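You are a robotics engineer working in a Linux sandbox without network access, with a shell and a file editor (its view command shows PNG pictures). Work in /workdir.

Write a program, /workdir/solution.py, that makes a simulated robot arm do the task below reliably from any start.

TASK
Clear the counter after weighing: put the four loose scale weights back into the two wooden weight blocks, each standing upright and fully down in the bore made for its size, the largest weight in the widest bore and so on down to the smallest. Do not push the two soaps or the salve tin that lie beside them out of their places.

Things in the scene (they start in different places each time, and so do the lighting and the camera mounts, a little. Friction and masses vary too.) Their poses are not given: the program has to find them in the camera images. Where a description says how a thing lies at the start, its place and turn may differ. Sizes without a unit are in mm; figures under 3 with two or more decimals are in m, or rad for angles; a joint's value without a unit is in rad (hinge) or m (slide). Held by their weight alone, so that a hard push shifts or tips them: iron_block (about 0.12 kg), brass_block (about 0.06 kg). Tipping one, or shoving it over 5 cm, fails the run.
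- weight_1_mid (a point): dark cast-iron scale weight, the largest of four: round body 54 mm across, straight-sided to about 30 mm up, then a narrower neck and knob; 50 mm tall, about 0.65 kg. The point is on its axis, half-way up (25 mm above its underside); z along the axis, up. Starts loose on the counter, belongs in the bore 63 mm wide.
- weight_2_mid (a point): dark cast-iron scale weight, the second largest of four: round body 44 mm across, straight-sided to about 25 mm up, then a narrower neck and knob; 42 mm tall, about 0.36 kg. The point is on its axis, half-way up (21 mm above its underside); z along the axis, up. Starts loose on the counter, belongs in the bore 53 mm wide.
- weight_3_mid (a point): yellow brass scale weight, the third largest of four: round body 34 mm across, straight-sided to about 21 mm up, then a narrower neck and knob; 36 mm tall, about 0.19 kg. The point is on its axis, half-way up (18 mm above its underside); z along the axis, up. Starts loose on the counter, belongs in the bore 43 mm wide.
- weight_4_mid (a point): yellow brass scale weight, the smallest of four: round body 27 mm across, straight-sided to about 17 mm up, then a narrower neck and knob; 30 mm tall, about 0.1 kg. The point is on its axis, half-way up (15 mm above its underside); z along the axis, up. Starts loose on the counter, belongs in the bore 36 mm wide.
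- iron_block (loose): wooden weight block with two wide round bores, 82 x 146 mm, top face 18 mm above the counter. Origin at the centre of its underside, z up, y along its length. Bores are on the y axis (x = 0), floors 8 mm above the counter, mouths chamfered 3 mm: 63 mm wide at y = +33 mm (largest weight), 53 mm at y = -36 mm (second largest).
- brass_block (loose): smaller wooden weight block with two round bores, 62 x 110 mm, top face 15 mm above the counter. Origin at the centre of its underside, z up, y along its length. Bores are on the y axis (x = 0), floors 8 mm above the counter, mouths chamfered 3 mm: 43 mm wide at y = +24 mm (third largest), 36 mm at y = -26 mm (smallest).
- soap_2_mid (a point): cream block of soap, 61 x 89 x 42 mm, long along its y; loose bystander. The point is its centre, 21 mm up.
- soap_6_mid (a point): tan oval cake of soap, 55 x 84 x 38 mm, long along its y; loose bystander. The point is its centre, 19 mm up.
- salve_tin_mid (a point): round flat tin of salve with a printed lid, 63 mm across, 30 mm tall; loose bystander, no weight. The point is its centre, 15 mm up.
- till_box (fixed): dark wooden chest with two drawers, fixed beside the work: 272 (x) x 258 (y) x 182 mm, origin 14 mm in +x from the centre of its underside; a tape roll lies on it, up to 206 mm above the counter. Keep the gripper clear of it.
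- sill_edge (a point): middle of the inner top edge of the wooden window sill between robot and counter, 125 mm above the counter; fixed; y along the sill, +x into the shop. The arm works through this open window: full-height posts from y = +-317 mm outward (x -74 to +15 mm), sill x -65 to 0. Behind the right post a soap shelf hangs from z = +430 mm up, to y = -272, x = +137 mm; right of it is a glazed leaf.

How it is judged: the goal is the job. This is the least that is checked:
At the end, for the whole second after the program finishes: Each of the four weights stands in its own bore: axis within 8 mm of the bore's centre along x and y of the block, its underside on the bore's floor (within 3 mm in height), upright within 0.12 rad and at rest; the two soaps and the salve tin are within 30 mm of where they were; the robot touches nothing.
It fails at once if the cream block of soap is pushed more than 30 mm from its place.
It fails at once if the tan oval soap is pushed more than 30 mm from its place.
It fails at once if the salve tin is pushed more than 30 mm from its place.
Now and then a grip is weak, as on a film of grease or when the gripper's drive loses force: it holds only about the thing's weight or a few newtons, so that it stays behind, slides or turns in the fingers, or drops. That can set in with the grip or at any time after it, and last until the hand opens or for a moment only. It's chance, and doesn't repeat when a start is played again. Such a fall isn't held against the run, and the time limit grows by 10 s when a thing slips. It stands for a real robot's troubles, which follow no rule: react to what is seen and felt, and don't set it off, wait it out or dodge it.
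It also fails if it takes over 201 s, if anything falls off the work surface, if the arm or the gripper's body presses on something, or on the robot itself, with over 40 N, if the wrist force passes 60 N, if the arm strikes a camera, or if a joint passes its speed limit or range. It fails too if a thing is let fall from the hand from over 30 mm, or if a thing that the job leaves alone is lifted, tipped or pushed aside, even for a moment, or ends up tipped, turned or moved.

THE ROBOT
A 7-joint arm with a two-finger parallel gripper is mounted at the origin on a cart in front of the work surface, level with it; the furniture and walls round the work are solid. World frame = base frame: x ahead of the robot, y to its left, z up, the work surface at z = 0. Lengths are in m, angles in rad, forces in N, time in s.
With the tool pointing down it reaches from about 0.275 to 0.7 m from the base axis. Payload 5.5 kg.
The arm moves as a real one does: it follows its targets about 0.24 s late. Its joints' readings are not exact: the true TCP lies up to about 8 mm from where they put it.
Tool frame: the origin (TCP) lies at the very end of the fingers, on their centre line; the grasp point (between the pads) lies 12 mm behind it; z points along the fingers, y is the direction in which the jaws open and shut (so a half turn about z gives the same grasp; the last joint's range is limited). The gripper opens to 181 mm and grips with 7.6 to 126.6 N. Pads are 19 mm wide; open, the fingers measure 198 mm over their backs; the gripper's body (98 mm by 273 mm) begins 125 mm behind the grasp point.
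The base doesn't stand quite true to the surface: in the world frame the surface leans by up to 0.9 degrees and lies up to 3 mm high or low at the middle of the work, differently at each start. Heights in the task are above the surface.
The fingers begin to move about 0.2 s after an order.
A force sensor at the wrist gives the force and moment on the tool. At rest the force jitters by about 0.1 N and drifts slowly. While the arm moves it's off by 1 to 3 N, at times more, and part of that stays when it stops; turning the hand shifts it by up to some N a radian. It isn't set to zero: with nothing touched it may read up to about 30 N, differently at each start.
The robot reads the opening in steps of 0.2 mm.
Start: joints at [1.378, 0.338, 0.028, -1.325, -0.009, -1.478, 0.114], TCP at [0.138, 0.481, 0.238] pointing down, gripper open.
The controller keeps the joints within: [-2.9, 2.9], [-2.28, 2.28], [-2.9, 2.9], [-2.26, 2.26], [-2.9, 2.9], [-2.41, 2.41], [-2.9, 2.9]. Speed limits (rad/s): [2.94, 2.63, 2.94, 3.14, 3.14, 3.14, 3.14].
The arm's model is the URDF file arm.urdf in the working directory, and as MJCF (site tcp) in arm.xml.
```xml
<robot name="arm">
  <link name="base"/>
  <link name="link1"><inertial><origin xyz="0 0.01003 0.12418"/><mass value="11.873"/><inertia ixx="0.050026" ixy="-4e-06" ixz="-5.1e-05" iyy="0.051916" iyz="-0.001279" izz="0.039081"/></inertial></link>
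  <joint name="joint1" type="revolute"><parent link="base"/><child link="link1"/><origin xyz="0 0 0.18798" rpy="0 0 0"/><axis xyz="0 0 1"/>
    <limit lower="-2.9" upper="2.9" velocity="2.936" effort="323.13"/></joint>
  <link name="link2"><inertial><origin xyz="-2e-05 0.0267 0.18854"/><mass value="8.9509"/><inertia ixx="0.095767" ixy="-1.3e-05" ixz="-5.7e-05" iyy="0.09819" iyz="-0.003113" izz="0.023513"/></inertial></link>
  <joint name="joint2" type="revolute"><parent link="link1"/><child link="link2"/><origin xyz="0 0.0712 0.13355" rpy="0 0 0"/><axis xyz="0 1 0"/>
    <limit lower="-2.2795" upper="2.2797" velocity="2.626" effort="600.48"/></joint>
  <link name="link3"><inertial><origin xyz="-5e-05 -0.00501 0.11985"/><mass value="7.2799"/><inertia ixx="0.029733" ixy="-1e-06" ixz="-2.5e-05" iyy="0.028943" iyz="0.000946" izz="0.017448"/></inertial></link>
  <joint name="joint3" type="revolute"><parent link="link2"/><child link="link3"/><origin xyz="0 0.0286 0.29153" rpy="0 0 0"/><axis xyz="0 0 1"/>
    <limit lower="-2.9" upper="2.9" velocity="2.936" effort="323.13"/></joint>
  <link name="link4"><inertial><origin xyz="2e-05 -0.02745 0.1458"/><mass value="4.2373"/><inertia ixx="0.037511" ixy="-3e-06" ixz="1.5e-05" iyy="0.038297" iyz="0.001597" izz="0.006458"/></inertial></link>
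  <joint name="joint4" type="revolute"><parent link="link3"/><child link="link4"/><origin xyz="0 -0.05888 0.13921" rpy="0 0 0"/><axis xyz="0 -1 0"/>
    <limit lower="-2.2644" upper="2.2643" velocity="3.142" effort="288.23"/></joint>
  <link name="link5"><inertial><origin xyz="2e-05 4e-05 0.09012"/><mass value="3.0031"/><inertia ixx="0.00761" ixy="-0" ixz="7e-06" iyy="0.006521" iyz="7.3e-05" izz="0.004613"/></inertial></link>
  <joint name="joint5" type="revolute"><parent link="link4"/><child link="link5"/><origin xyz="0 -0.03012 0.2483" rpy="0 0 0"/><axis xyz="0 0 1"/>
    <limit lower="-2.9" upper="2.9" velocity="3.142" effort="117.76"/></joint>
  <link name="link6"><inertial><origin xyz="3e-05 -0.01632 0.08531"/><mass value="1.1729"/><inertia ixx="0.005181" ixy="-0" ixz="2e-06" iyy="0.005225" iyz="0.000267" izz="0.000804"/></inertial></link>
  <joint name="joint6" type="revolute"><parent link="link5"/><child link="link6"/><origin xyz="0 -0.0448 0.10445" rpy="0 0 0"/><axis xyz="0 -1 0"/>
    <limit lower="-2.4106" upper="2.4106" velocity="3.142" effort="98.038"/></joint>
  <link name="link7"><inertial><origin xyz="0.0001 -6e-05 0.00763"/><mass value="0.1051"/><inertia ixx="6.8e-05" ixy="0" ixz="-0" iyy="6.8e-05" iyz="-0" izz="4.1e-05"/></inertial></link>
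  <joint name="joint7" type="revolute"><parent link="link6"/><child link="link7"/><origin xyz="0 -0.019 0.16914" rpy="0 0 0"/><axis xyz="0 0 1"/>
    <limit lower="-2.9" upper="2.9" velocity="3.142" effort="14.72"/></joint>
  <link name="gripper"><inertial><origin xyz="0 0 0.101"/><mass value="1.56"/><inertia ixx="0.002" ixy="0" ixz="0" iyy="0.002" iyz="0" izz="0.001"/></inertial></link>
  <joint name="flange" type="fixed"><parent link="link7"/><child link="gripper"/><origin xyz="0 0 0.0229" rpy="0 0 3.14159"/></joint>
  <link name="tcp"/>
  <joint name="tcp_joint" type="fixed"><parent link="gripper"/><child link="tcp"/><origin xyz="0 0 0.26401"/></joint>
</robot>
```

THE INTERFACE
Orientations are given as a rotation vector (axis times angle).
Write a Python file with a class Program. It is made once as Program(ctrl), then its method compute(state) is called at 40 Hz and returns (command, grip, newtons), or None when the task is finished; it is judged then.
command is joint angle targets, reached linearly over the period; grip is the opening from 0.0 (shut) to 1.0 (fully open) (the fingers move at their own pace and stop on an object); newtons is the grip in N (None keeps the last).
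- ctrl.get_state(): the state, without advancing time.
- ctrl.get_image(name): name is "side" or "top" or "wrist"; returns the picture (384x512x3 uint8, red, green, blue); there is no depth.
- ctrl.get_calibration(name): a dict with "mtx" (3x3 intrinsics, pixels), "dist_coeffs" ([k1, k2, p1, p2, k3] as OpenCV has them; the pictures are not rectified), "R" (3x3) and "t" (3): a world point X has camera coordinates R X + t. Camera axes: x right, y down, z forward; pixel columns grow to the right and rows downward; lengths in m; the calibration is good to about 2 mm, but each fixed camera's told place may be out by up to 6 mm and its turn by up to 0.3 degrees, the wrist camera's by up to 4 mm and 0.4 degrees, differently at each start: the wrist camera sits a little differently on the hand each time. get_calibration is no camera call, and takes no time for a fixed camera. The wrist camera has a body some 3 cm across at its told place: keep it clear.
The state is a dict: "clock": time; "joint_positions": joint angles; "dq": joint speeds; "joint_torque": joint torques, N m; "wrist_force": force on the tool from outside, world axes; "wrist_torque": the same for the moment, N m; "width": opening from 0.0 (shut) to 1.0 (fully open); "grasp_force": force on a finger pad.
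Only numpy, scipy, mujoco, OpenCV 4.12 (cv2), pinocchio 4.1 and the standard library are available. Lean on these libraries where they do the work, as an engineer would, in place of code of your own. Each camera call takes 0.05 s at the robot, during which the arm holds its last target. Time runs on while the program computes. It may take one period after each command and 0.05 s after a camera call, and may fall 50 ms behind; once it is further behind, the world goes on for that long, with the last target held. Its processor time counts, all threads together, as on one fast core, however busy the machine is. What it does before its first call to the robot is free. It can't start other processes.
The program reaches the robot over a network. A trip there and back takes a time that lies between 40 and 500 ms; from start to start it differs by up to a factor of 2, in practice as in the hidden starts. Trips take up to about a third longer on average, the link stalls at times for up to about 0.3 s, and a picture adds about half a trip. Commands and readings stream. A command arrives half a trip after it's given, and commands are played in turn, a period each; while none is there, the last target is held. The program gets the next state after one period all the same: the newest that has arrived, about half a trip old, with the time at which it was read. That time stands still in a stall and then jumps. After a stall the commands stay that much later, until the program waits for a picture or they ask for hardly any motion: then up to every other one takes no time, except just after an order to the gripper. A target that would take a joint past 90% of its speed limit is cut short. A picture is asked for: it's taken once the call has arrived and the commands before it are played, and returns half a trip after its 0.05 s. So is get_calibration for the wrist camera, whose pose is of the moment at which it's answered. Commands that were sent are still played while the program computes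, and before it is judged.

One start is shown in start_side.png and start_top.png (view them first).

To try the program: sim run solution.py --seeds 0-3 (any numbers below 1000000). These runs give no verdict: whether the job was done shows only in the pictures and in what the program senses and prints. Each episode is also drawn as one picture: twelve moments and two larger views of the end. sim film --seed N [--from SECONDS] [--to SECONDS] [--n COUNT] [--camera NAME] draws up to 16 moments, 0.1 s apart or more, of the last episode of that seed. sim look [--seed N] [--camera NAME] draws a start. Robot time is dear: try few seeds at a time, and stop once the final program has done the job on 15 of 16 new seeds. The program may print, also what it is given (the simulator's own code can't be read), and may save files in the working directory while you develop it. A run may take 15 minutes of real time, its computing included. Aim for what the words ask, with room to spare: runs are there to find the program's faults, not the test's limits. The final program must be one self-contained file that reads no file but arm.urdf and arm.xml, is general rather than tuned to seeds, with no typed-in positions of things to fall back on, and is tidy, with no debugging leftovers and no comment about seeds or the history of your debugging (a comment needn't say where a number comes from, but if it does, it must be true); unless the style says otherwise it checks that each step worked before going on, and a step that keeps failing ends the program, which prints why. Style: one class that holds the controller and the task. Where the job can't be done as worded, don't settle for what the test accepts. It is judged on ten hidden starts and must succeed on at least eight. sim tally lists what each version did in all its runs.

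View /workdir/start_side.png

View /workdir/start_top.png

```bash
cd /workdir; ls -la; cat arm.xml; sim --help; nproc; python -c "import matplotlib; print('mpl')"
```

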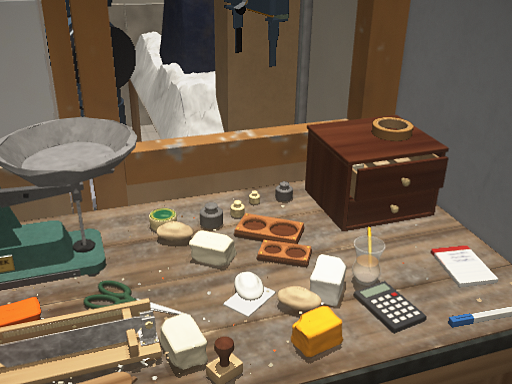

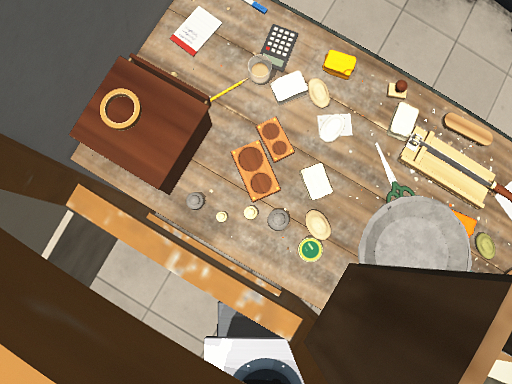

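```text
total 624
drwxr-xr-x  3 agent agent   4096 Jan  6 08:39 .
drwxr-xr-x 23 root  root    4096 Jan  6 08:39 ..
-rw-r--r--  1 agent agent   3493 Jan  1  1970 arm.urdf
-rw-r--r--  1 agent agent   2426 Jan  1  1970 arm.xml
drwxr-xr-x  2 agent agent   4096 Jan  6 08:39 pics
-rw-r--r--  1 agent agent 289572 Jan  1  1970 start_side.png
-rw-r--r--  1 agent agent 326369 Jan  1  1970 start_top.png
<mujoco model="arm">
  <compiler angle="radian" eulerseq="XYZ"/>
  <worldbody>
    <body name="link1" pos="0 0 0.18798" euler="0 0 0">
      <joint name="joint1" axis="0 0 1" range="-2.9 2.9" armature="12.3"/>
      <inertial pos="0 0.01003 0.12418" mass="11.873" fullinertia="0.050026 0.051916 0.039081 -4e-06 -5.1e-05 -0.001279"/>
      <body name="link2" pos="0 0.0712 0.13355" euler="0 0 0">
        <joint name="joint2" axis="0 1 0" range="-2.2795 2.2797" armature="33.9"/>
        <inertial pos="-2e-05 0.0267 0.18854" mass="8.9509" fullinertia="0.095767 0.09819 0.023513 -1.3e-05 -5.7e-05 -0.003113"/>
        <body name="link3" pos="0 0.0286 0.29153" euler="0 0 0">
          <joint name="joint3" axis="0 0 1" range="-2.9 2.9" armature="11.5"/>
          <inertial pos="-5e-05 -0.00501 0.11985" mass="7.2799" fullinertia="0.029733 0.028943 0.017448 -1e-06 -2.5e-05 0.000946"/>
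          <body name="link4" pos="0 -0.05888 0.13921" euler="0 0 0">
            <joint name="joint4" axis="0 -1 0" range="-2.2644 2.2643" armature="6.8"/>
            <inertial pos="2e-05 -0.02745 0.1458" mass="4.2373" fullinertia="0.037511 0.038297 0.006458 -3e-06 1.5e-05 0.001597"/>
            <body name="link5" pos="0 -0.03012 0.2483" euler="0 0 0">
              <joint name="joint5" axis="0 0 1" range="-2.9 2.9" armature="0.751"/>
              <inertial pos="2e-05 4e-05 0.09012" mass="3.0031" fullinertia="0.00761 0.006521 0.004613 -0 7e-06 7.3e-05"/>
              <body name="link6" pos="0 -0.0448 0.10445" euler="0 0 0">
                <joint name="joint6" axis="0 -1 0" range="-2.4106 2.4106" armature="0.694"/>
                <inertial pos="3e-05 -0.01632 0.08531" mass="1.1729" fullinertia="0.005181 0.005225 0.000804 -0 2e-06 0.000267"/>
                <body name="link7" pos="0 -0.019 0.16914" euler="0 0 0">
                  <joint name="joint7" axis="0 0 1" range="-2.9 2.9" armature="0.0962"/>
                  <inertial pos="0.0001 -6e-05 0.00763" mass="0.1051" fullinertia="6.8e-05 6.8e-05 4.1e-05 0 -0 -0"/>
                  <body name="gripper" pos="0 0 0.0229" euler="0 0 3.14159">
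                    <inertial pos="0 0 0.101" mass="1.56" diaginertia="0.002 0.002 0.001"/>
                    <site name="tcp" pos="0 0 0.26401"/>
                  </body>
                </body>
              </body>
            </body>
          </body>
        </body>
      </body>
    </body>
  </worldbody>
</mujoco>usage: sim [-h] {run,look,film,tally} ...

positional arguments:
  {run,look,film,tally}

options:
  -h, --help            show this help message and exit
4
Traceback (most recent call last):
  File "<string>", line 1, in <module>
    import matplotlib; print('mpl')
    ^^^^^^^^^^^^^^^^^
ModuleNotFoundError: No module named 'matplotlib'
```

```bash
cd /workdir; for c in run look film tally; do sim $c --help; done; ls pics; sim look --seed 1; sim look --seed 2 --camera wrist; ls pics
```

```text
usage: sim run [-h] [--seeds SEEDS] [--film] program

positional arguments:
  program

options:
  -h, --help     show this help message and exit
  --seeds SEEDS
  --film
usage: sim look [-h] [--seed SEED] [--camera CAMERA]

options:
  -h, --help       show this help message and exit
  --seed SEED
  --camera CAMERA
usage: sim film [-h] [--seed SEED] [--from START] [--to STOP] [--n N]
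                [--camera CAMERA]

options:
  -h, --help       show this help message and exit
  --seed SEED
  --from START
  --to STOP
  --n N
  --camera CAMERA
usage: sim tally [-h] [program]

positional arguments:
  program

options:
  -h, --help  show this help message and exit
picture: /workdir/pics/look_1.png
picture: /workdir/pics/look_2.png
look_1.png
look_2.png
```

View /workdir/pics/look_1.png

View /workdir/pics/look_2.png

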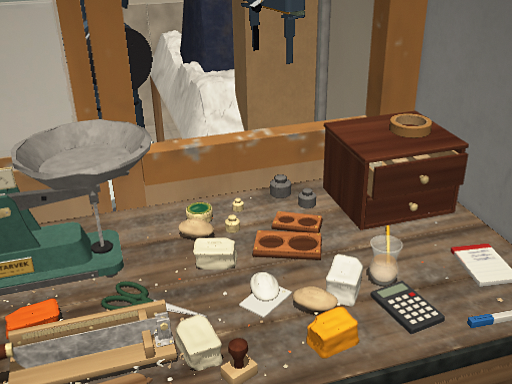

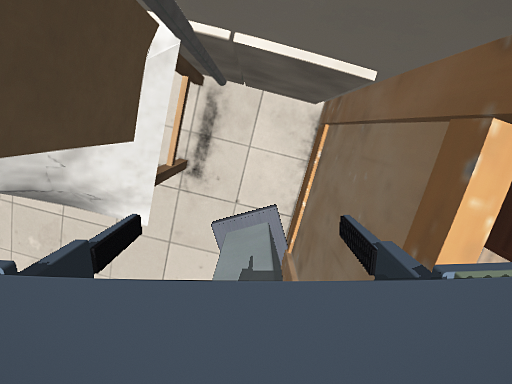

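```bash
cd /workdir; mkdir -p d; cat > probe.py <<'E'
import numpy as np, pickle, time, os
class Program:
    def __init__(s, ctrl):
        s.c=ctrl
    def compute(s, st):
        d={'st':st}
        for n in ('top','side','wrist'):
            d[n]=(s.c.get_image(n), s.c.get_calibration(n))
        k=len([f for f in os.listdir('d') if f.startswith('p')])
        pickle.dump(d,open(f'd/p{k}_{os.getpid()}.pkl','wb'))
        np.set_printoptions(precision=4,suppress=True)
        if k<2:
          print(st)
          for n in ('top','side','wrist'):
            c=d[n][1]; print(n,c, -np.array(c['R']).T@c['t'])
        print(s.c.get_state()['clock'])
        return None
E
time sim run probe.py --seeds 0-7; ls d pics
```

```text
seed 0: ran (3.63 s)
  peaks (forces smoothed over 0.04 s; joint_speed as a share of its limit): {'wrist_N': 0.04, 'joint_speed': 0.0}
  printed:
    2.0917
seed 1: ran (2.94 s)
  peaks (forces smoothed over 0.04 s; joint_speed as a share of its limit): {'wrist_N': 0.05, 'joint_speed': 0.0}
  printed:
    {'clock': 0.0, 'joint_positions': array([ 1.3778,  0.3387,  0.0281, -1.3255, -0.0092, -1.4785,  0.1141]), 'dq': array([-0.0025, -0.0002,  0.0033,  0.0031,  0.0014,  0.0016,  0.0015]), 'joint_torque': array([ -0.7507, -71.5947,  -3.7034,  25.7621,  -1.8159,   0.0275,
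             0.004 ]), 'wrist_force': array([ 1.1132, -6.998 , -3.1871]), 'wrist_torque': array([-0.0749,  0.0113, -0.0754]), 'grasp_force': 0.0, 'width': 0.9997345719973457}
    top {'mtx': array([[538.8216,   0.    , 252.6614],
           [  0.    , 538.8216, 187.5643],
           [  0.    ,   0.    ,   1.    ]]), 'dist_coeffs': array([-0.2347,  0.    ,  0.    ,  0.    ,  0.    ]), 'R': array([[-0.0192, -0.9998,  0.0058],
           [-0.9958,  0.0186, -0.0897],
           [ 0.0896, -0.0074, -0.9959]]), 't': array([0.0577, 0.5209, 1.3595])} [0.398  0.0581 1.4004]
    side {'mtx': array([[581.5106,   0.    , 266.612 ],
           [  0.    , 581.5106, 189.9185],
           [  0.    ,   0.    ,   1.    ]]), 'dist_coeffs': array([0.0251, 0.    , 0.    , 0.    , 0.    ]), 'R': array([[ 0.7439,  0.668 , -0.0206],
           [ 0.2968, -0.3579, -0.8853],
           [-0.5988,  0.6525, -0.4645]]), 't': array([-0.4126, -0.07  ,  1.6602])} [ 1.3218 -0.8326  0.7007]
    wrist {'mtx': array([[283.4954,   0.    , 257.3718],
           [  0.    , 283.4954, 194.3981],
           [  0.    ,   0.    ,   1.    ]]), 'dist_coeffs': array([-0.0681,  0.    ,  0.    ,  0.    ,  0.    ]), 'R': array([[ 0.9615, -0.2748,  0.0001],
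           [-0.2678, -0.937 ,  0.2243],
           [-0.0616, -0.2157, -0.9745]]), 't': array([-0.0163,  0.4577,  0.6002])} [0.1752 0.5538 0.4822]
    1.5083
seed 2: ran (3.38 s)
  peaks (forces smoothed over 0.04 s; joint_speed as a share of its limit): {'wrist_N': 0.03, 'joint_speed': 0.0}
  printed:
    {'clock': 0.0, 'joint_positions': array([ 1.3778,  0.3387,  0.0281, -1.3255, -0.0092, -1.4785,  0.1141]), 'dq': array([ 0.0018,  0.0012,  0.0018, -0.0017,  0.0014,  0.0004,  0.0006]), 'joint_torque': array([  0.1805, -72.9777,  -3.5038,  25.6469,  -1.7469,  -0.0527,
            -0.0008]), 'wrist_force': array([ -0.2846,  -2.697 , -10.6003]), 'wrist_torque': array([ 0.0838,  0.155 , -0.0436]), 'grasp_force': 0.0, 'width': 0.9997345719973457}
    top {'mtx': array([[538.8216,   0.    , 252.6614],
           [  0.    , 538.8216, 187.5643],
           [  0.    ,   0.    ,   1.    ]]), 'dist_coeffs': array([-0.2347,  0.    ,  0.    ,  0.    ,  0.    ]), 'R': array([[-0.0292, -0.9994, -0.0169],
           [-0.9917,  0.0311, -0.125 ],
           [ 0.1254,  0.0131, -0.992 ]]), 't': array([0.0693, 0.5373, 1.369 ])} [0.3632 0.0346 1.4264]
    side {'mtx': array([[581.5106,   0.    , 266.612 ],
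           [  0.    , 581.5106, 189.9185],
           [  0.    ,   0.    ,   1.    ]]), 'dist_coeffs': array([0.0251, 0.    , 0.    , 0.    , 0.    ]), 'R': array([[ 0.7628,  0.6466, -0.0041],
           [ 0.2837, -0.3404, -0.8964],
           [-0.581 ,  0.6826, -0.4432]]), 't': array([-0.4544, -0.0365,  1.6509])} [ 1.3162 -0.8456  0.697 ]
    wrist {'mtx': array([[283.4954,   0.    , 257.3718],
           [  0.    , 283.4954, 194.3981],
           [  0.    ,   0.    ,   1.    ]]), 'dist_coeffs': array([-0.0681,  0.    ,  0.    ,  0.    ,  0.    ]), 'R': array([[ 0.9615, -0.2748,  0.0001],
           [-0.2678, -0.937 ,  0.2243],
           [-0.0616, -0.2157, -0.9745]]), 't': array([-0.0163,  0.4577,  0.6002])} [0.1752 0.5538 0.4822]
    1.8917
seed 3: ran (3.12 s)
  peaks (forces smoothed over 0.04 s; joint_speed as a share of its limit): {'wrist_N': 0.06, 'joint_speed': 0.0}
  printed:
    1.675
seed 4: ran (3.1 s)
  peaks (forces smoothed over 0.04 s; joint_speed as a share of its limit): {'wrist_N': 0.04, 'joint_speed': 0.0}
  printed:
    1.6333
seed 5: ran (2.93 s)
  peaks (forces smoothed over 0.04 s; joint_speed as a share of its limit): {'wrist_N': 0.04, 'joint_speed': 0.0}
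  printed:
    1.5083
seed 6: ran (2.96 s)
  peaks (forces smoothed over 0.04 s; joint_speed as a share of its limit): {'wrist_N': 0.03, 'joint_speed': 0.0}
  printed:
    1.5333
seed 7: ran (3.43 s)
  peaks (forces smoothed over 0.04 s; joint_speed as a share of its limit): {'wrist_N': 0.04, 'joint_speed': 0.0}
  printed:
    1.95
8 run
d:
p0_931.pkl
p1_934.pkl
p2_936.pkl
p3_932.pkl
p4_963.pkl
p5_966.pkl
p6_969.pkl
p7_972.pkl

pics:
look_1.png
look_2.png

real	0m8.554s
user	0m0.018s
sys	0m0.007s
```

```bash
cd /workdir; cat > v.py <<'E'
import pickle,glob,cv2,numpy as np
def rect(im,c,z,x0=0.15,x1=0.85,y0=-0.4,y1=0.45,res=0.001):
    xs=np.arange(x1,x0,-res); ys=np.arange(y1,y0,-res)
    X,Y=np.meshgrid(xs,ys,indexing='ij')
    P=np.stack([X,Y,np.full_like(X,z)],-1)@c['R'].T+c['t']
    u=P[...,:2]/P[...,2:]; r2=(u**2).sum(-1,keepdims=True); u=u*(1+c['dist_coeffs'][0]*r2)
    u=u*c['mtx'][0,0]+c['mtx'][:2,2]
    return cv2.remap(im,u.astype(np.float32),None,cv2.INTER_CUBIC)
if __name__=='__main__':
  T=[]
  for f in sorted(glob.glob('d/p*.pkl')):
    d=pickle.load(open(f,'rb'))
    r=rect(*d['top'],0.015,0.2,0.75,-0.3,0.35)[...,::-1].copy()
    for x in np.arange(0.2,0.75,0.1):
      for y in np.arange(-0.3,0.36,0.1):
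        cv2.circle(r,(int((0.35-y)*1000),int((0.75-x)*1000)),2,(255,0,255),-1)
    T.append(r[:550,:650])
  cv2.imwrite('pics/a.png',np.vstack([np.hstack(T[0:2]),np.hstack(T[2:4])]))
  cv2.imwrite('pics/b.png',np.vstack([np.hstack(T[4:6]),np.hstack(T[6:8])]))
E
python v.py
```

View /workdir/pics/a.png

View /workdir/pics/b.png

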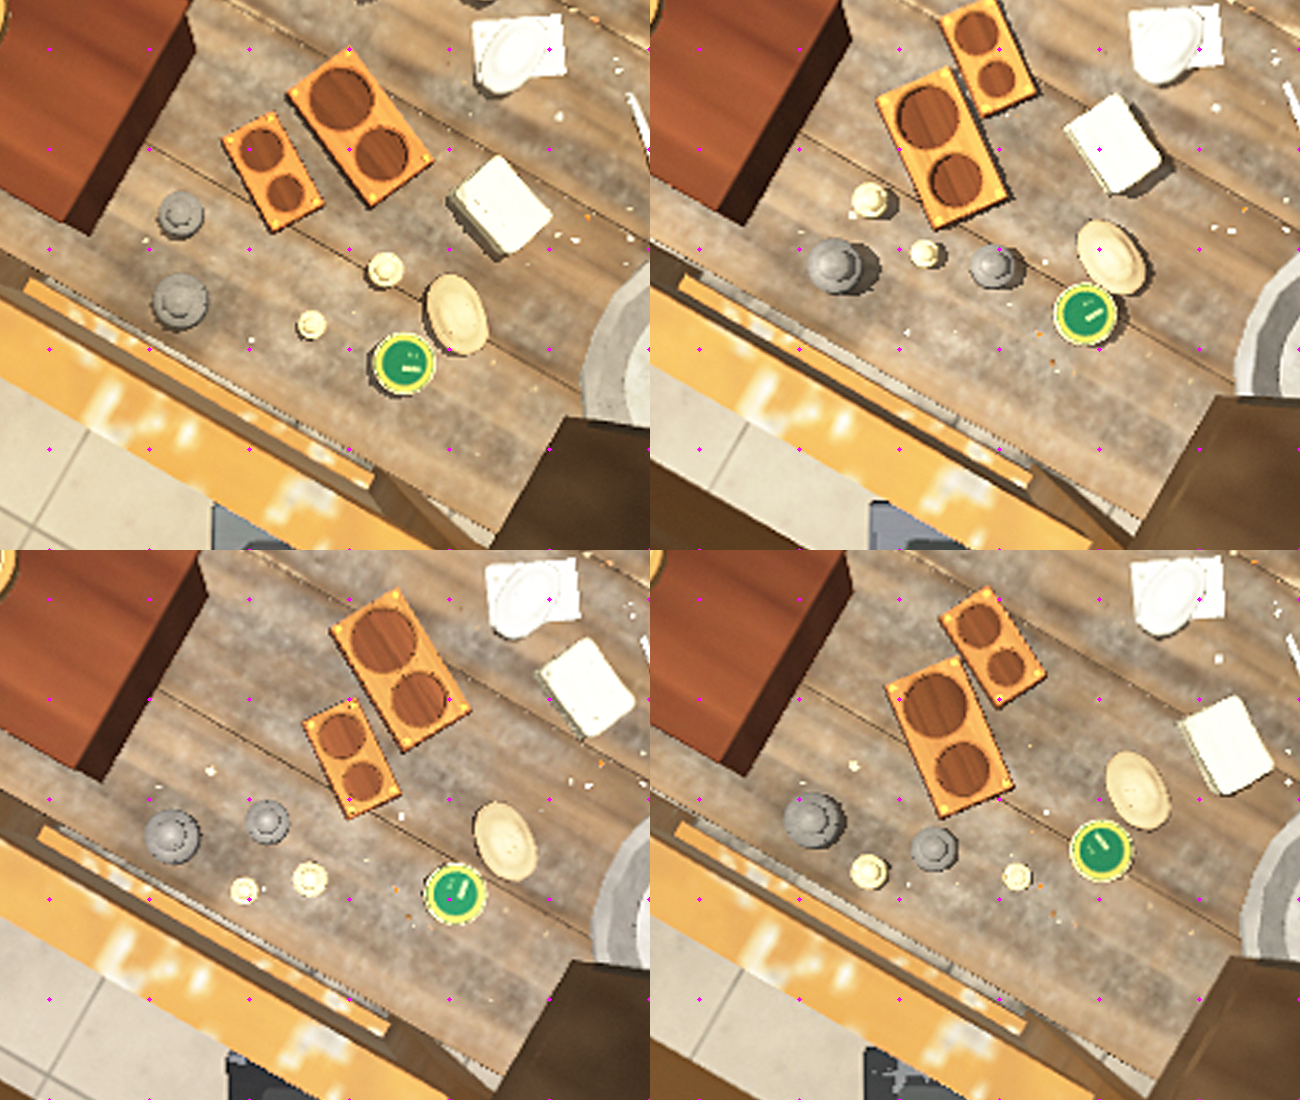

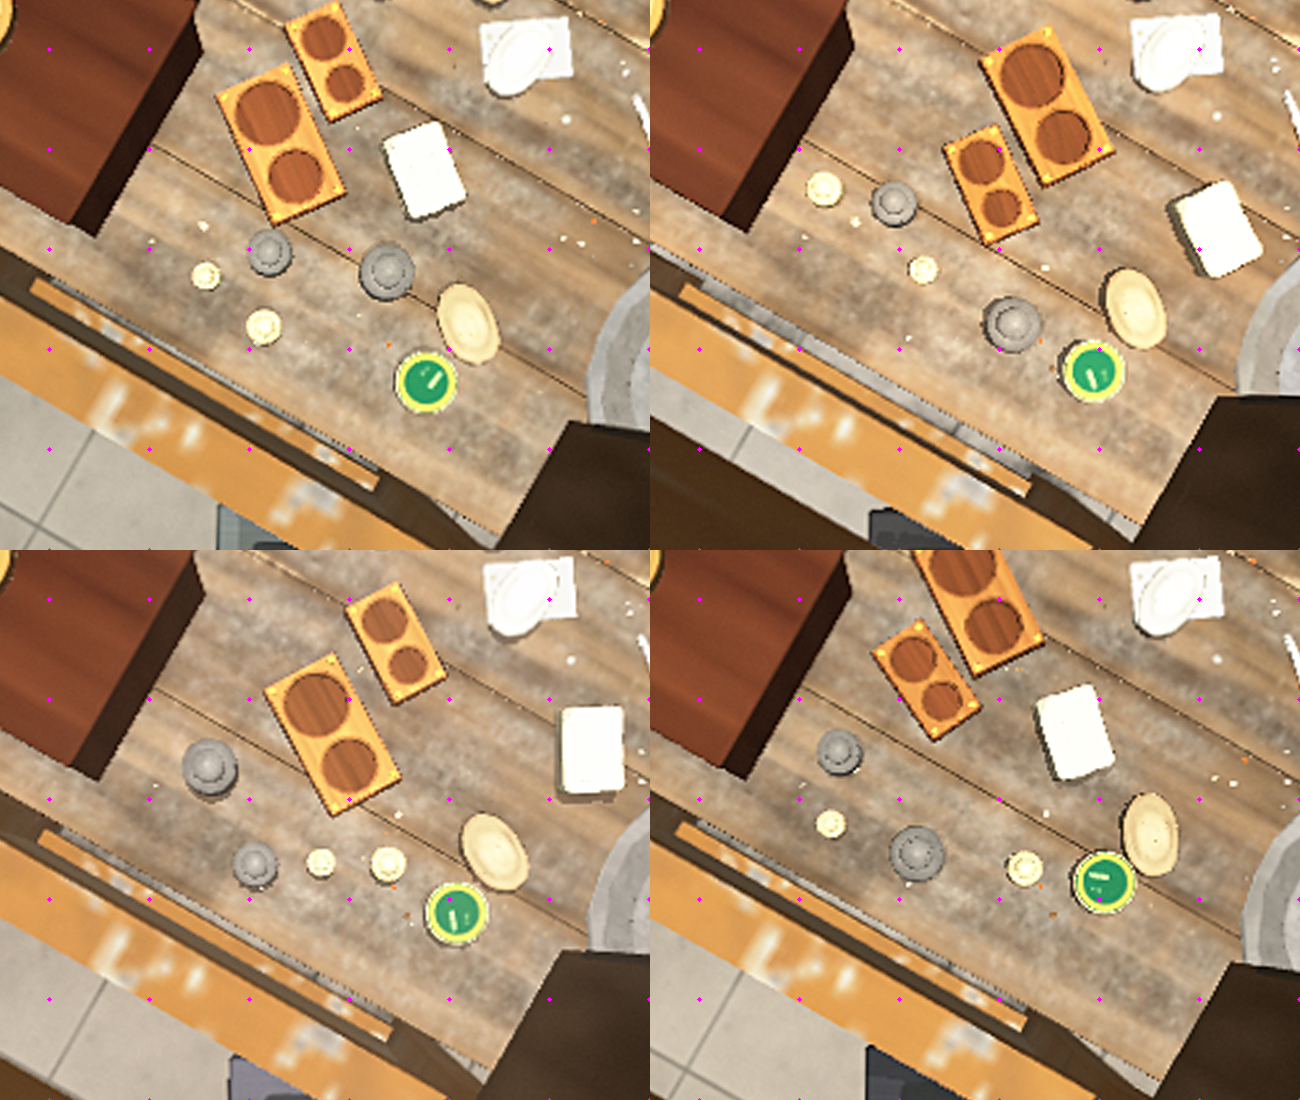

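```bash
cd /workdir; cat > v2.py <<'E'
from v import *
fs=sorted(glob.glob('d/p*.pkl'))
d=pickle.load(open(fs[0],'rb'))
cv2.imwrite('pics/a.png',np.vstack([cv2.resize(d[n][0][...,::-1],None,fx=2.4,fy=2.4,interpolation=cv2.INTER_CUBIC) for n in('top','side')]))
r=rect(*d['top'],0.125,-0.1,0.9,-0.6,0.65)[...,::-1].copy()
for x in np.arange(-0.1,0.9,0.1):
  for y in np.arange(-0.6,0.66,0.1):
    cv2.circle(r,(int((0.65-y)*1000),int((0.9-x)*1000)),4 if abs(x)<.01 or abs(y)<.01 else 2,(255,0,255),-1)
cv2.imwrite('pics/b.png',r)
for f in fs:
  d=pickle.load(open(f,'rb'));print([(-d[n][1]['R'].T@d[n][1]['t']).round(3) for n in('top','side','wrist')], d['top'][1]['mtx'][0],d['wrist'][1]['mtx'][0])
E
python v2.py
```

View /workdir/pics/a.png

View /workdir/pics/b.png

```text
[array([0.398, 0.058, 1.4  ]), array([ 1.322, -0.833,  0.701]), array([0.175, 0.554, 0.482])] [538.82157757   0.         252.66139059] [283.49542425   0.         257.37183336]
[array([0.363, 0.035, 1.426]), array([ 1.316, -0.846,  0.697]), array([0.175, 0.554, 0.482])] [538.82157757   0.         252.66139059] [283.49542425   0.         257.37183336]
[array([0.361, 0.043, 1.418]), array([ 1.285, -0.844,  0.707]), array([0.175, 0.554, 0.482])] [538.82157757   0.         252.66139059] [283.49542425   0.         257.37183336]
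[array([0.381, 0.056, 1.406]), array([ 1.296, -0.844,  0.682]), array([0.175, 0.554, 0.482])] [538.82157757   0.         252.66139059] [283.49542425   0.         257.37183336]
[array([0.395, 0.059, 1.4  ]), array([ 1.308, -0.83 ,  0.709]), array([0.175, 0.554, 0.482])] [538.82157757   0.         252.66139059] [283.49542425   0.         257.37183336]
[array([0.358, 0.037, 1.424]), array([ 1.324, -0.852,  0.683]), array([0.175, 0.554, 0.482])] [538.82157757   0.         252.66139059] [283.49542425   0.         257.37183336]
[array([0.38 , 0.033, 1.43 ]), array([ 1.306, -0.845,  0.703]), array([0.175, 0.554, 0.482])] [538.82157757   0.         252.66139059] [283.49542425   0.         257.37183336]
[array([0.372, 0.049, 1.396]), array([ 1.292, -0.865,  0.676]), array([0.175, 0.554, 0.482])] [538.82157757   0.         252.66139059] [283.49542425   0.         257.37183336]
```

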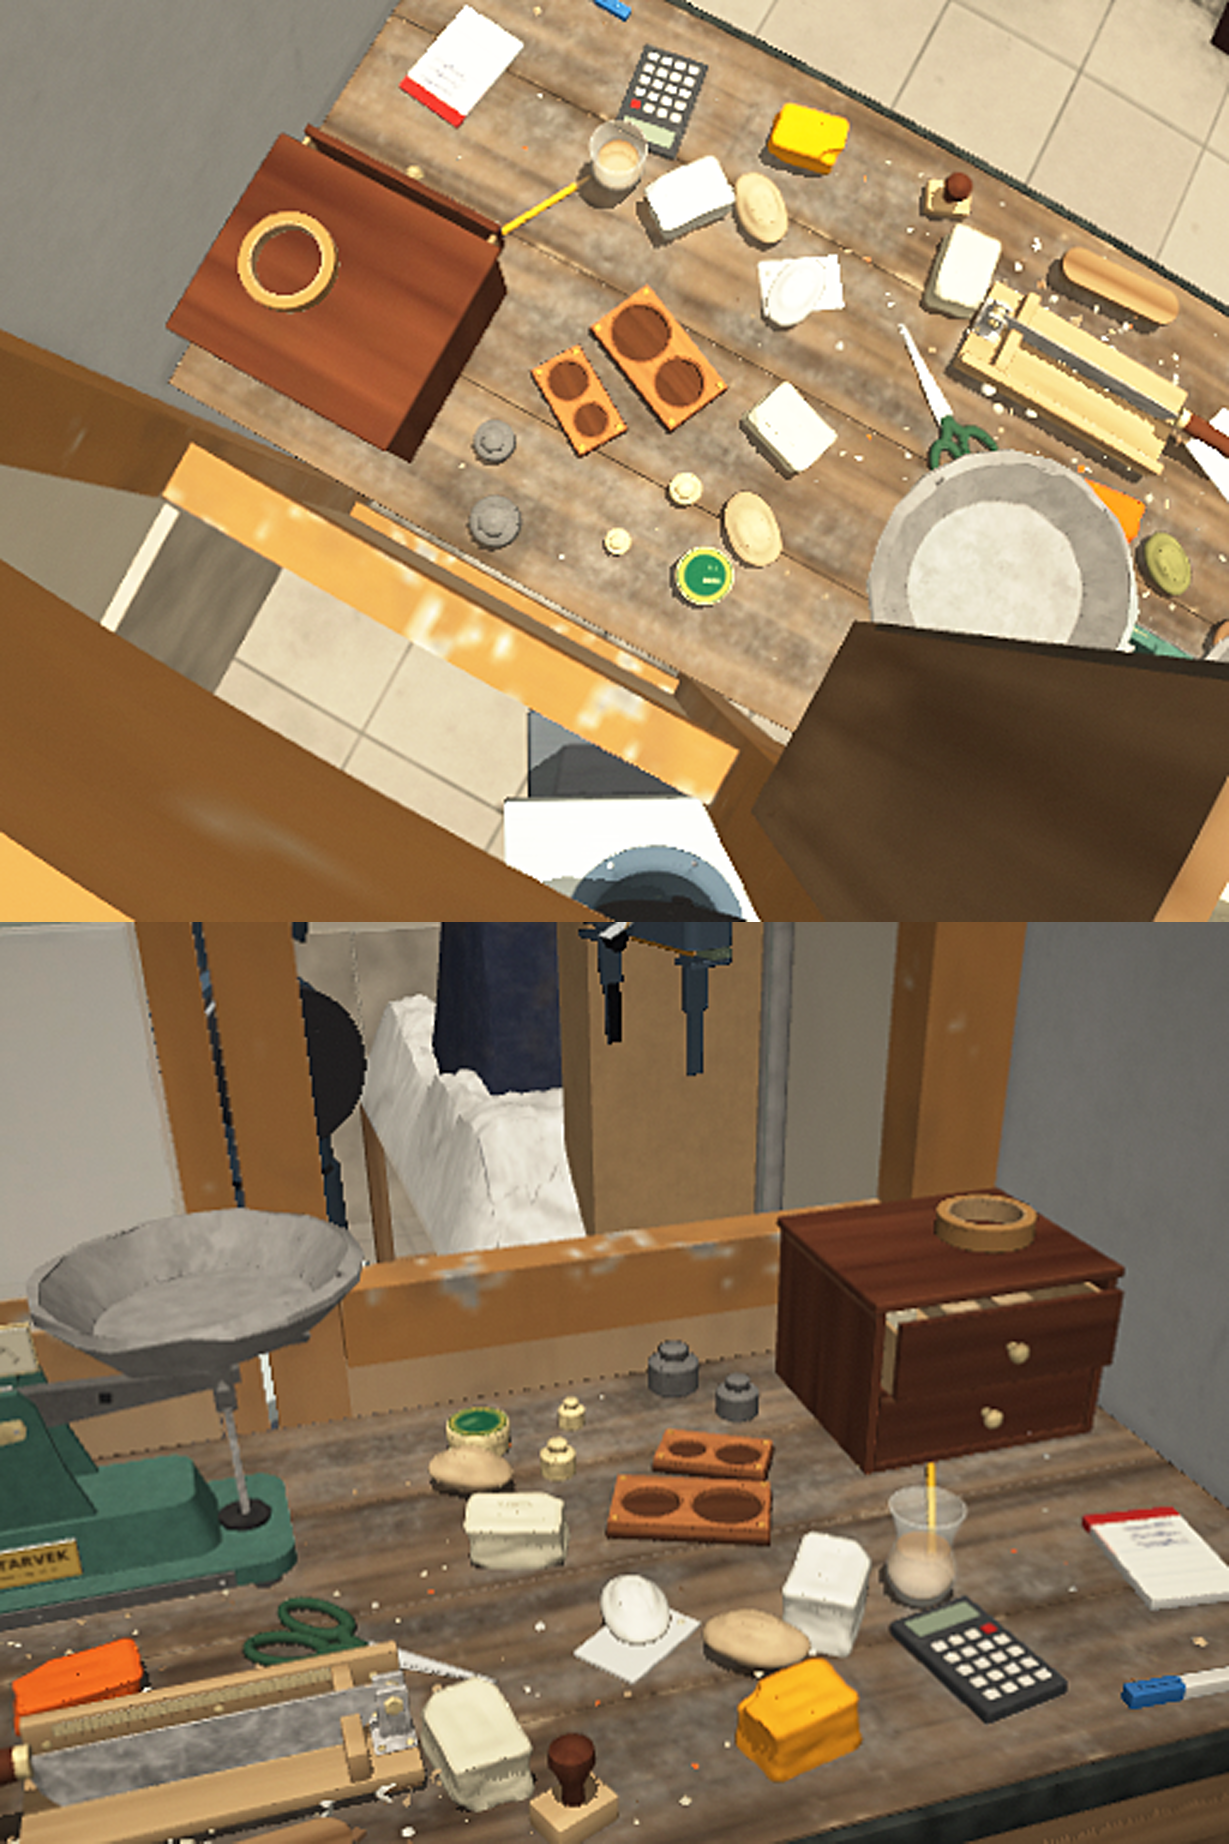

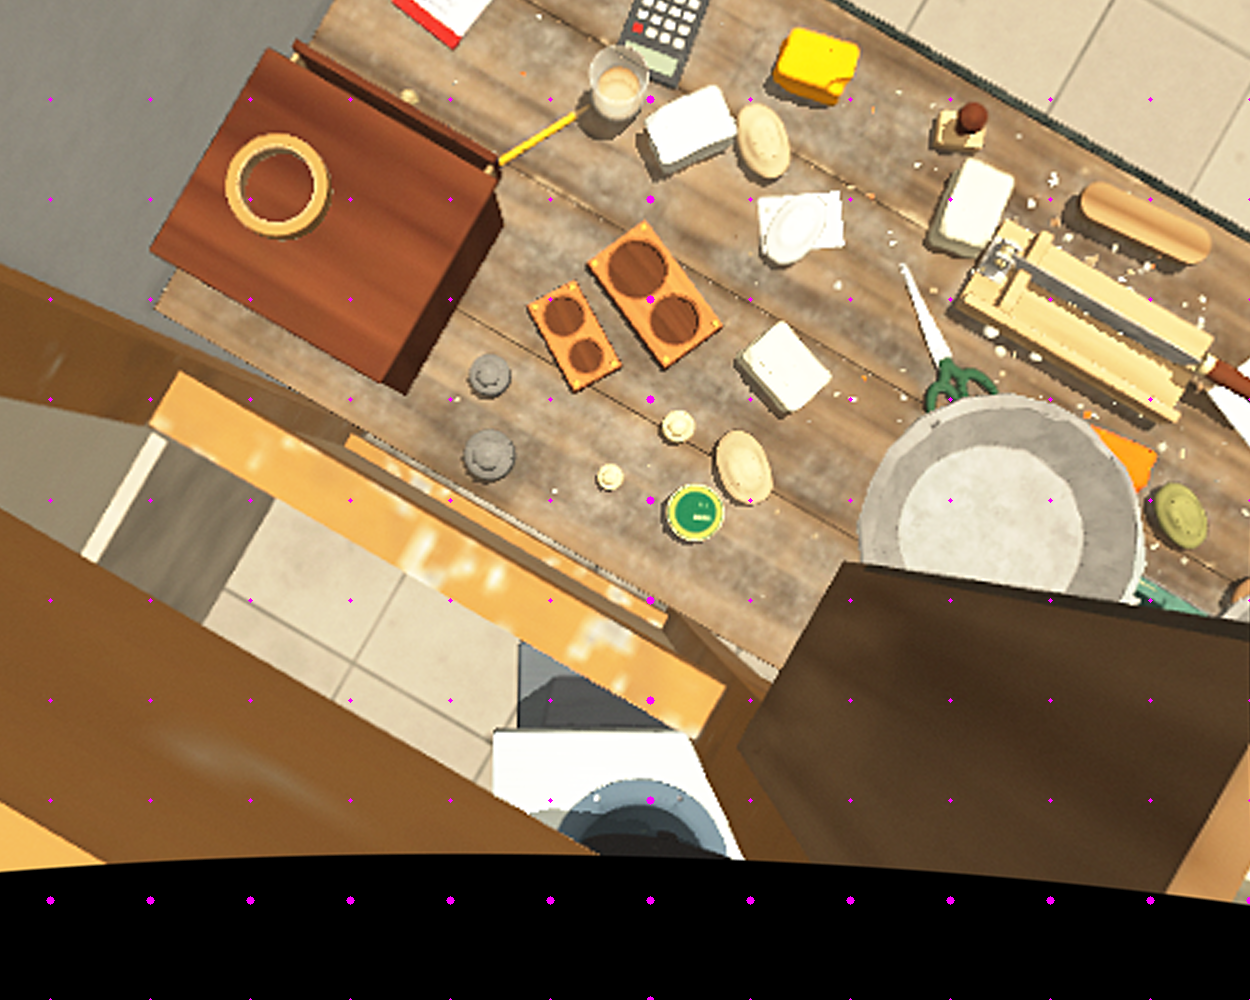

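```bash
cd /workdir; cat > k.py <<'E'
import mujoco,numpy as np,pickle,glob,cv2
from scipy.spatial.transform import Rotation as Ro
m=mujoco.MjModel.from_xml_path('arm.xml');d=mujoco.MjData(m)
def fk(q):
    d.qpos[:]=q;mujoco.mj_kinematics(m,d);mujoco.mj_comPos(m,d);return d.site_xpos[0].copy(),d.site_xmat[0].reshape(3,3).copy()
def down(a): 
    y=np.array([np.cos(a),np.sin(a),0]);z=np.array([0,0,-1.]);return np.c_[np.cross(y,z),y,z]
def ik(p,R,q,q3):
    q=q.copy();q[2]=q3;J=np.zeros((6,7));I=[0,1,3,4,5,6]
    for i in range(200):
        a,B=fk(q);e=np.r_[p-a,Ro.from_matrix(R@B.T).as_rotvec()]
        if abs(e).max()<1e-6:break
        mujoco.mj_jacSite(m,d,J[:3],J[3:],0);K=J[:,I]
        q[I]+=np.clip(K.T@np.linalg.solve(K@K.T+1e-4*np.eye(6),e),-.2,.2)
    return q,abs(e).max()
q0=np.array([1.378,.338,.028,-1.325,-.009,-1.478,.114])
if __name__=='__main__':
  np.set_printoptions(precision=3,suppress=True,linewidth=160)
  D=pickle.load(open(sorted(glob.glob('d/p*'))[0],'rb'))
  p,R=fk(D['st']['joint_positions']);c=D['wrist'][1];print(R,R.T@(-c['R'].T@c['t']-p)*1000,R.T@c['R'].T)
  S=np.array([[.866,-.5,0],[.5,.866,0],[0,0,1]]);o=np.array([.37,.197,0])
  def box(P,lo,hi):
    L=(P-o)@S.T;return np.linalg.norm(np.maximum(np.maximum(lo-L,L-hi),0),axis=1)
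  for t in [(.42,-.04,.01),(.42,-.04,.15),(.5,-.06,.01),(.65,-.03,.05),(.74,.03,.06),(.45,.2,.01),(.37,.2,.25)]:
    for q3 in (0,-.3,-.6):
      q,e=ik(np.array(t),down(-.52),q0,q3)
      X=d.xpos[1:].copy(); out=[]
      for i in range(1,7):
        P=np.linspace(X[i],X[i+1],10)
        out.append(min(box(P,np.array([-.074,-.5,0]),np.array([.015,-.317,2])).min(),box(P,np.array([0,-.6,.555]),np.array([.137,-.272,2])).min()))
      print(t,q3,q,round(e,4),np.array(out))
  def ray(c,uv):
    x=cv2.undistortPoints(np.array([[uv]],float),c['mtx'],c['dist_coeffs'])[0,0];return -c['R'].T@c['t'],c['R'].T@np.r_[x,1]
  def tri(a,b):
    o1,d1=ray(D['top'][1],np.array(a)/2.4-.3);o2,d2=ray(D['side'][1],(np.array(b)-[0,922])/2.4-.3)
    s=np.linalg.lstsq(np.c_[d1,-d2],o2-o1,rcond=None)[0];return o1+s[0]*d1,o2+s[1]*d2
  print('straw',tri((503,232),(930,1464)));print('cup',tri((618,150),(927,1505)));print('pan',tri((1002,580),(195,1280)));print('till',tri((385,449),(779,1222)),tri((497,249),(872,1310)))
E
python k.py
```

```text
[[ 0.276  0.961 -0.   ]
 [ 0.961 -0.276 -0.001]
 [-0.001 -0.    -1.   ]] [  80.729   15.482 -244.278] [[ 0.001 -0.975 -0.223]
 [ 1.     0.001  0.   ]
 [-0.    -0.223  0.975]]
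(0.42, -0.04, 0.01) 0 [ 0.031  0.407  0.    -1.955 -0.    -0.779 -1.02 ] 0.0 [0.148 0.089 0.075 0.108 0.141 0.201]
(0.42, -0.04, 0.01) -0.3 [ 0.253  0.511 -0.3   -1.854  0.201 -0.806 -1.201] 0.0 [0.171 0.135 0.107 0.125 0.142 0.201]
(0.42, -0.04, 0.01) -0.6 [ 0.435  0.659 -0.6   -1.757  0.468 -0.872 -1.426] 0.0 [0.187 0.189 0.142 0.138 0.144 0.201]
(0.42, -0.04, 0.15) 0 [ 0.031  0.218  0.    -1.749 -0.    -1.175 -1.02 ] 0.0 [0.167 0.101 0.068 0.095 0.104 0.152]
(0.42, -0.04, 0.15) -0.3 [ 0.267  0.308 -0.3   -1.667  0.097 -1.181 -1.107] 0.0 [0.182 0.123 0.084 0.105 0.105 0.152]
(0.42, -0.04, 0.15) -0.6 [ 0.464  0.432 -0.6   -1.589  0.256 -1.2   -1.238] 0.0 [0.195 0.158 0.107 0.111 0.106 0.152]
(0.5, -0.06, 0.01) 0 [-0.014  0.554  0.    -1.697 -0.    -0.891 -1.065] 0.0 [0.135 0.077 0.074 0.133 0.185 0.277]
(0.5, -0.06, 0.01) -0.3 [ 0.18   0.659 -0.3   -1.592  0.228 -0.925 -1.249] 0.0 [0.158 0.126 0.12  0.151 0.187 0.277]
(0.5, -0.06, 0.01) -0.6 [ 0.332  0.804 -0.6   -1.495  0.504 -1.    -1.452] 0.0 [0.173 0.182 0.167 0.168 0.19  0.277]
(0.65, -0.03, 0.05) 0 [ 0.035  0.816  0.    -1.075 -0.    -1.251 -1.015] 0.0 [0.136 0.117 0.117 0.24  0.316 0.377]
(0.65, -0.03, 0.05) -0.3 [ 0.16   0.916 -0.3   -0.969  0.247 -1.287 -1.148] 0.0 [0.151 0.156 0.159 0.254 0.318 0.377]
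(0.65, -0.03, 0.05) -0.6 [ 0.241  1.035 -0.6   -0.881  0.521 -1.346 -1.273] 0.0 [0.16  0.191 0.198 0.268 0.32  0.377]
(0.74, 0.03, 0.06) 0 [ 0.112  1.111  0.    -0.451 -0.    -1.58  -0.939] 0.0 [0.143 0.181 0.183 0.337 0.417 0.461]
(0.74, 0.03, 0.06) -0.3 [ 0.155  1.198 -0.3   -0.35   0.279 -1.608 -0.998] 0.0 [0.148 0.204 0.207 0.344 0.418 0.461]
(0.74, 0.03, 0.06) -0.6 [ 0.166  1.274 -0.6   -0.285  0.572 -1.629 -1.045] 0.0 [0.149 0.216 0.225 0.349 0.419 0.461]
(0.45, 0.2, 0.01) 0 [ 0.526  0.533  0.    -1.734 -0.    -0.874 -0.525] 0.0 [0.197 0.187 0.187 0.279 0.336 0.363]
(0.45, 0.2, 0.01) -0.3 [ 0.724  0.638 -0.3   -1.629  0.225 -0.908 -0.71 ] 0.0 [0.21  0.234 0.234 0.296 0.339 0.363]
(0.45, 0.2, 0.01) -0.6 [ 0.88   0.784 -0.6   -1.533  0.5   -0.982 -0.916] 0.0 [0.217 0.279 0.289 0.316 0.341 0.363]
(0.37, 0.2, 0.25) 0 [ 0.622  0.156  0.    -1.531 -0.    -1.454 -0.429] 0.0 [0.213 0.162 0.155 0.23  0.275 0.275]
(0.37, 0.2, 0.25) -0.3 [ 0.86   0.241 -0.3   -1.455  0.071 -1.457 -0.491] 0.0 [0.218 0.183 0.174 0.238 0.275 0.275]
(0.37, 0.2, 0.25) -0.6 [ 1.052  0.352 -0.6   -1.384  0.197 -1.465 -0.59 ] 0.0 [0.219 0.215 0.203 0.25  0.275 0.275]
straw (array([0.765, 0.157, 0.023]), array([0.77 , 0.162, 0.025]))
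cup (array([0.84 , 0.03 , 0.072]), array([0.842, 0.033, 0.073]))
pan (array([ 0.377, -0.305,  0.257]), array([ 0.37 , -0.316,  0.261]))
till (array([0.515, 0.262, 0.17 ]), array([0.515, 0.263, 0.17 ])) (array([0.709, 0.153, 0.168]), array([0.705, 0.15 , 0.167]))
```

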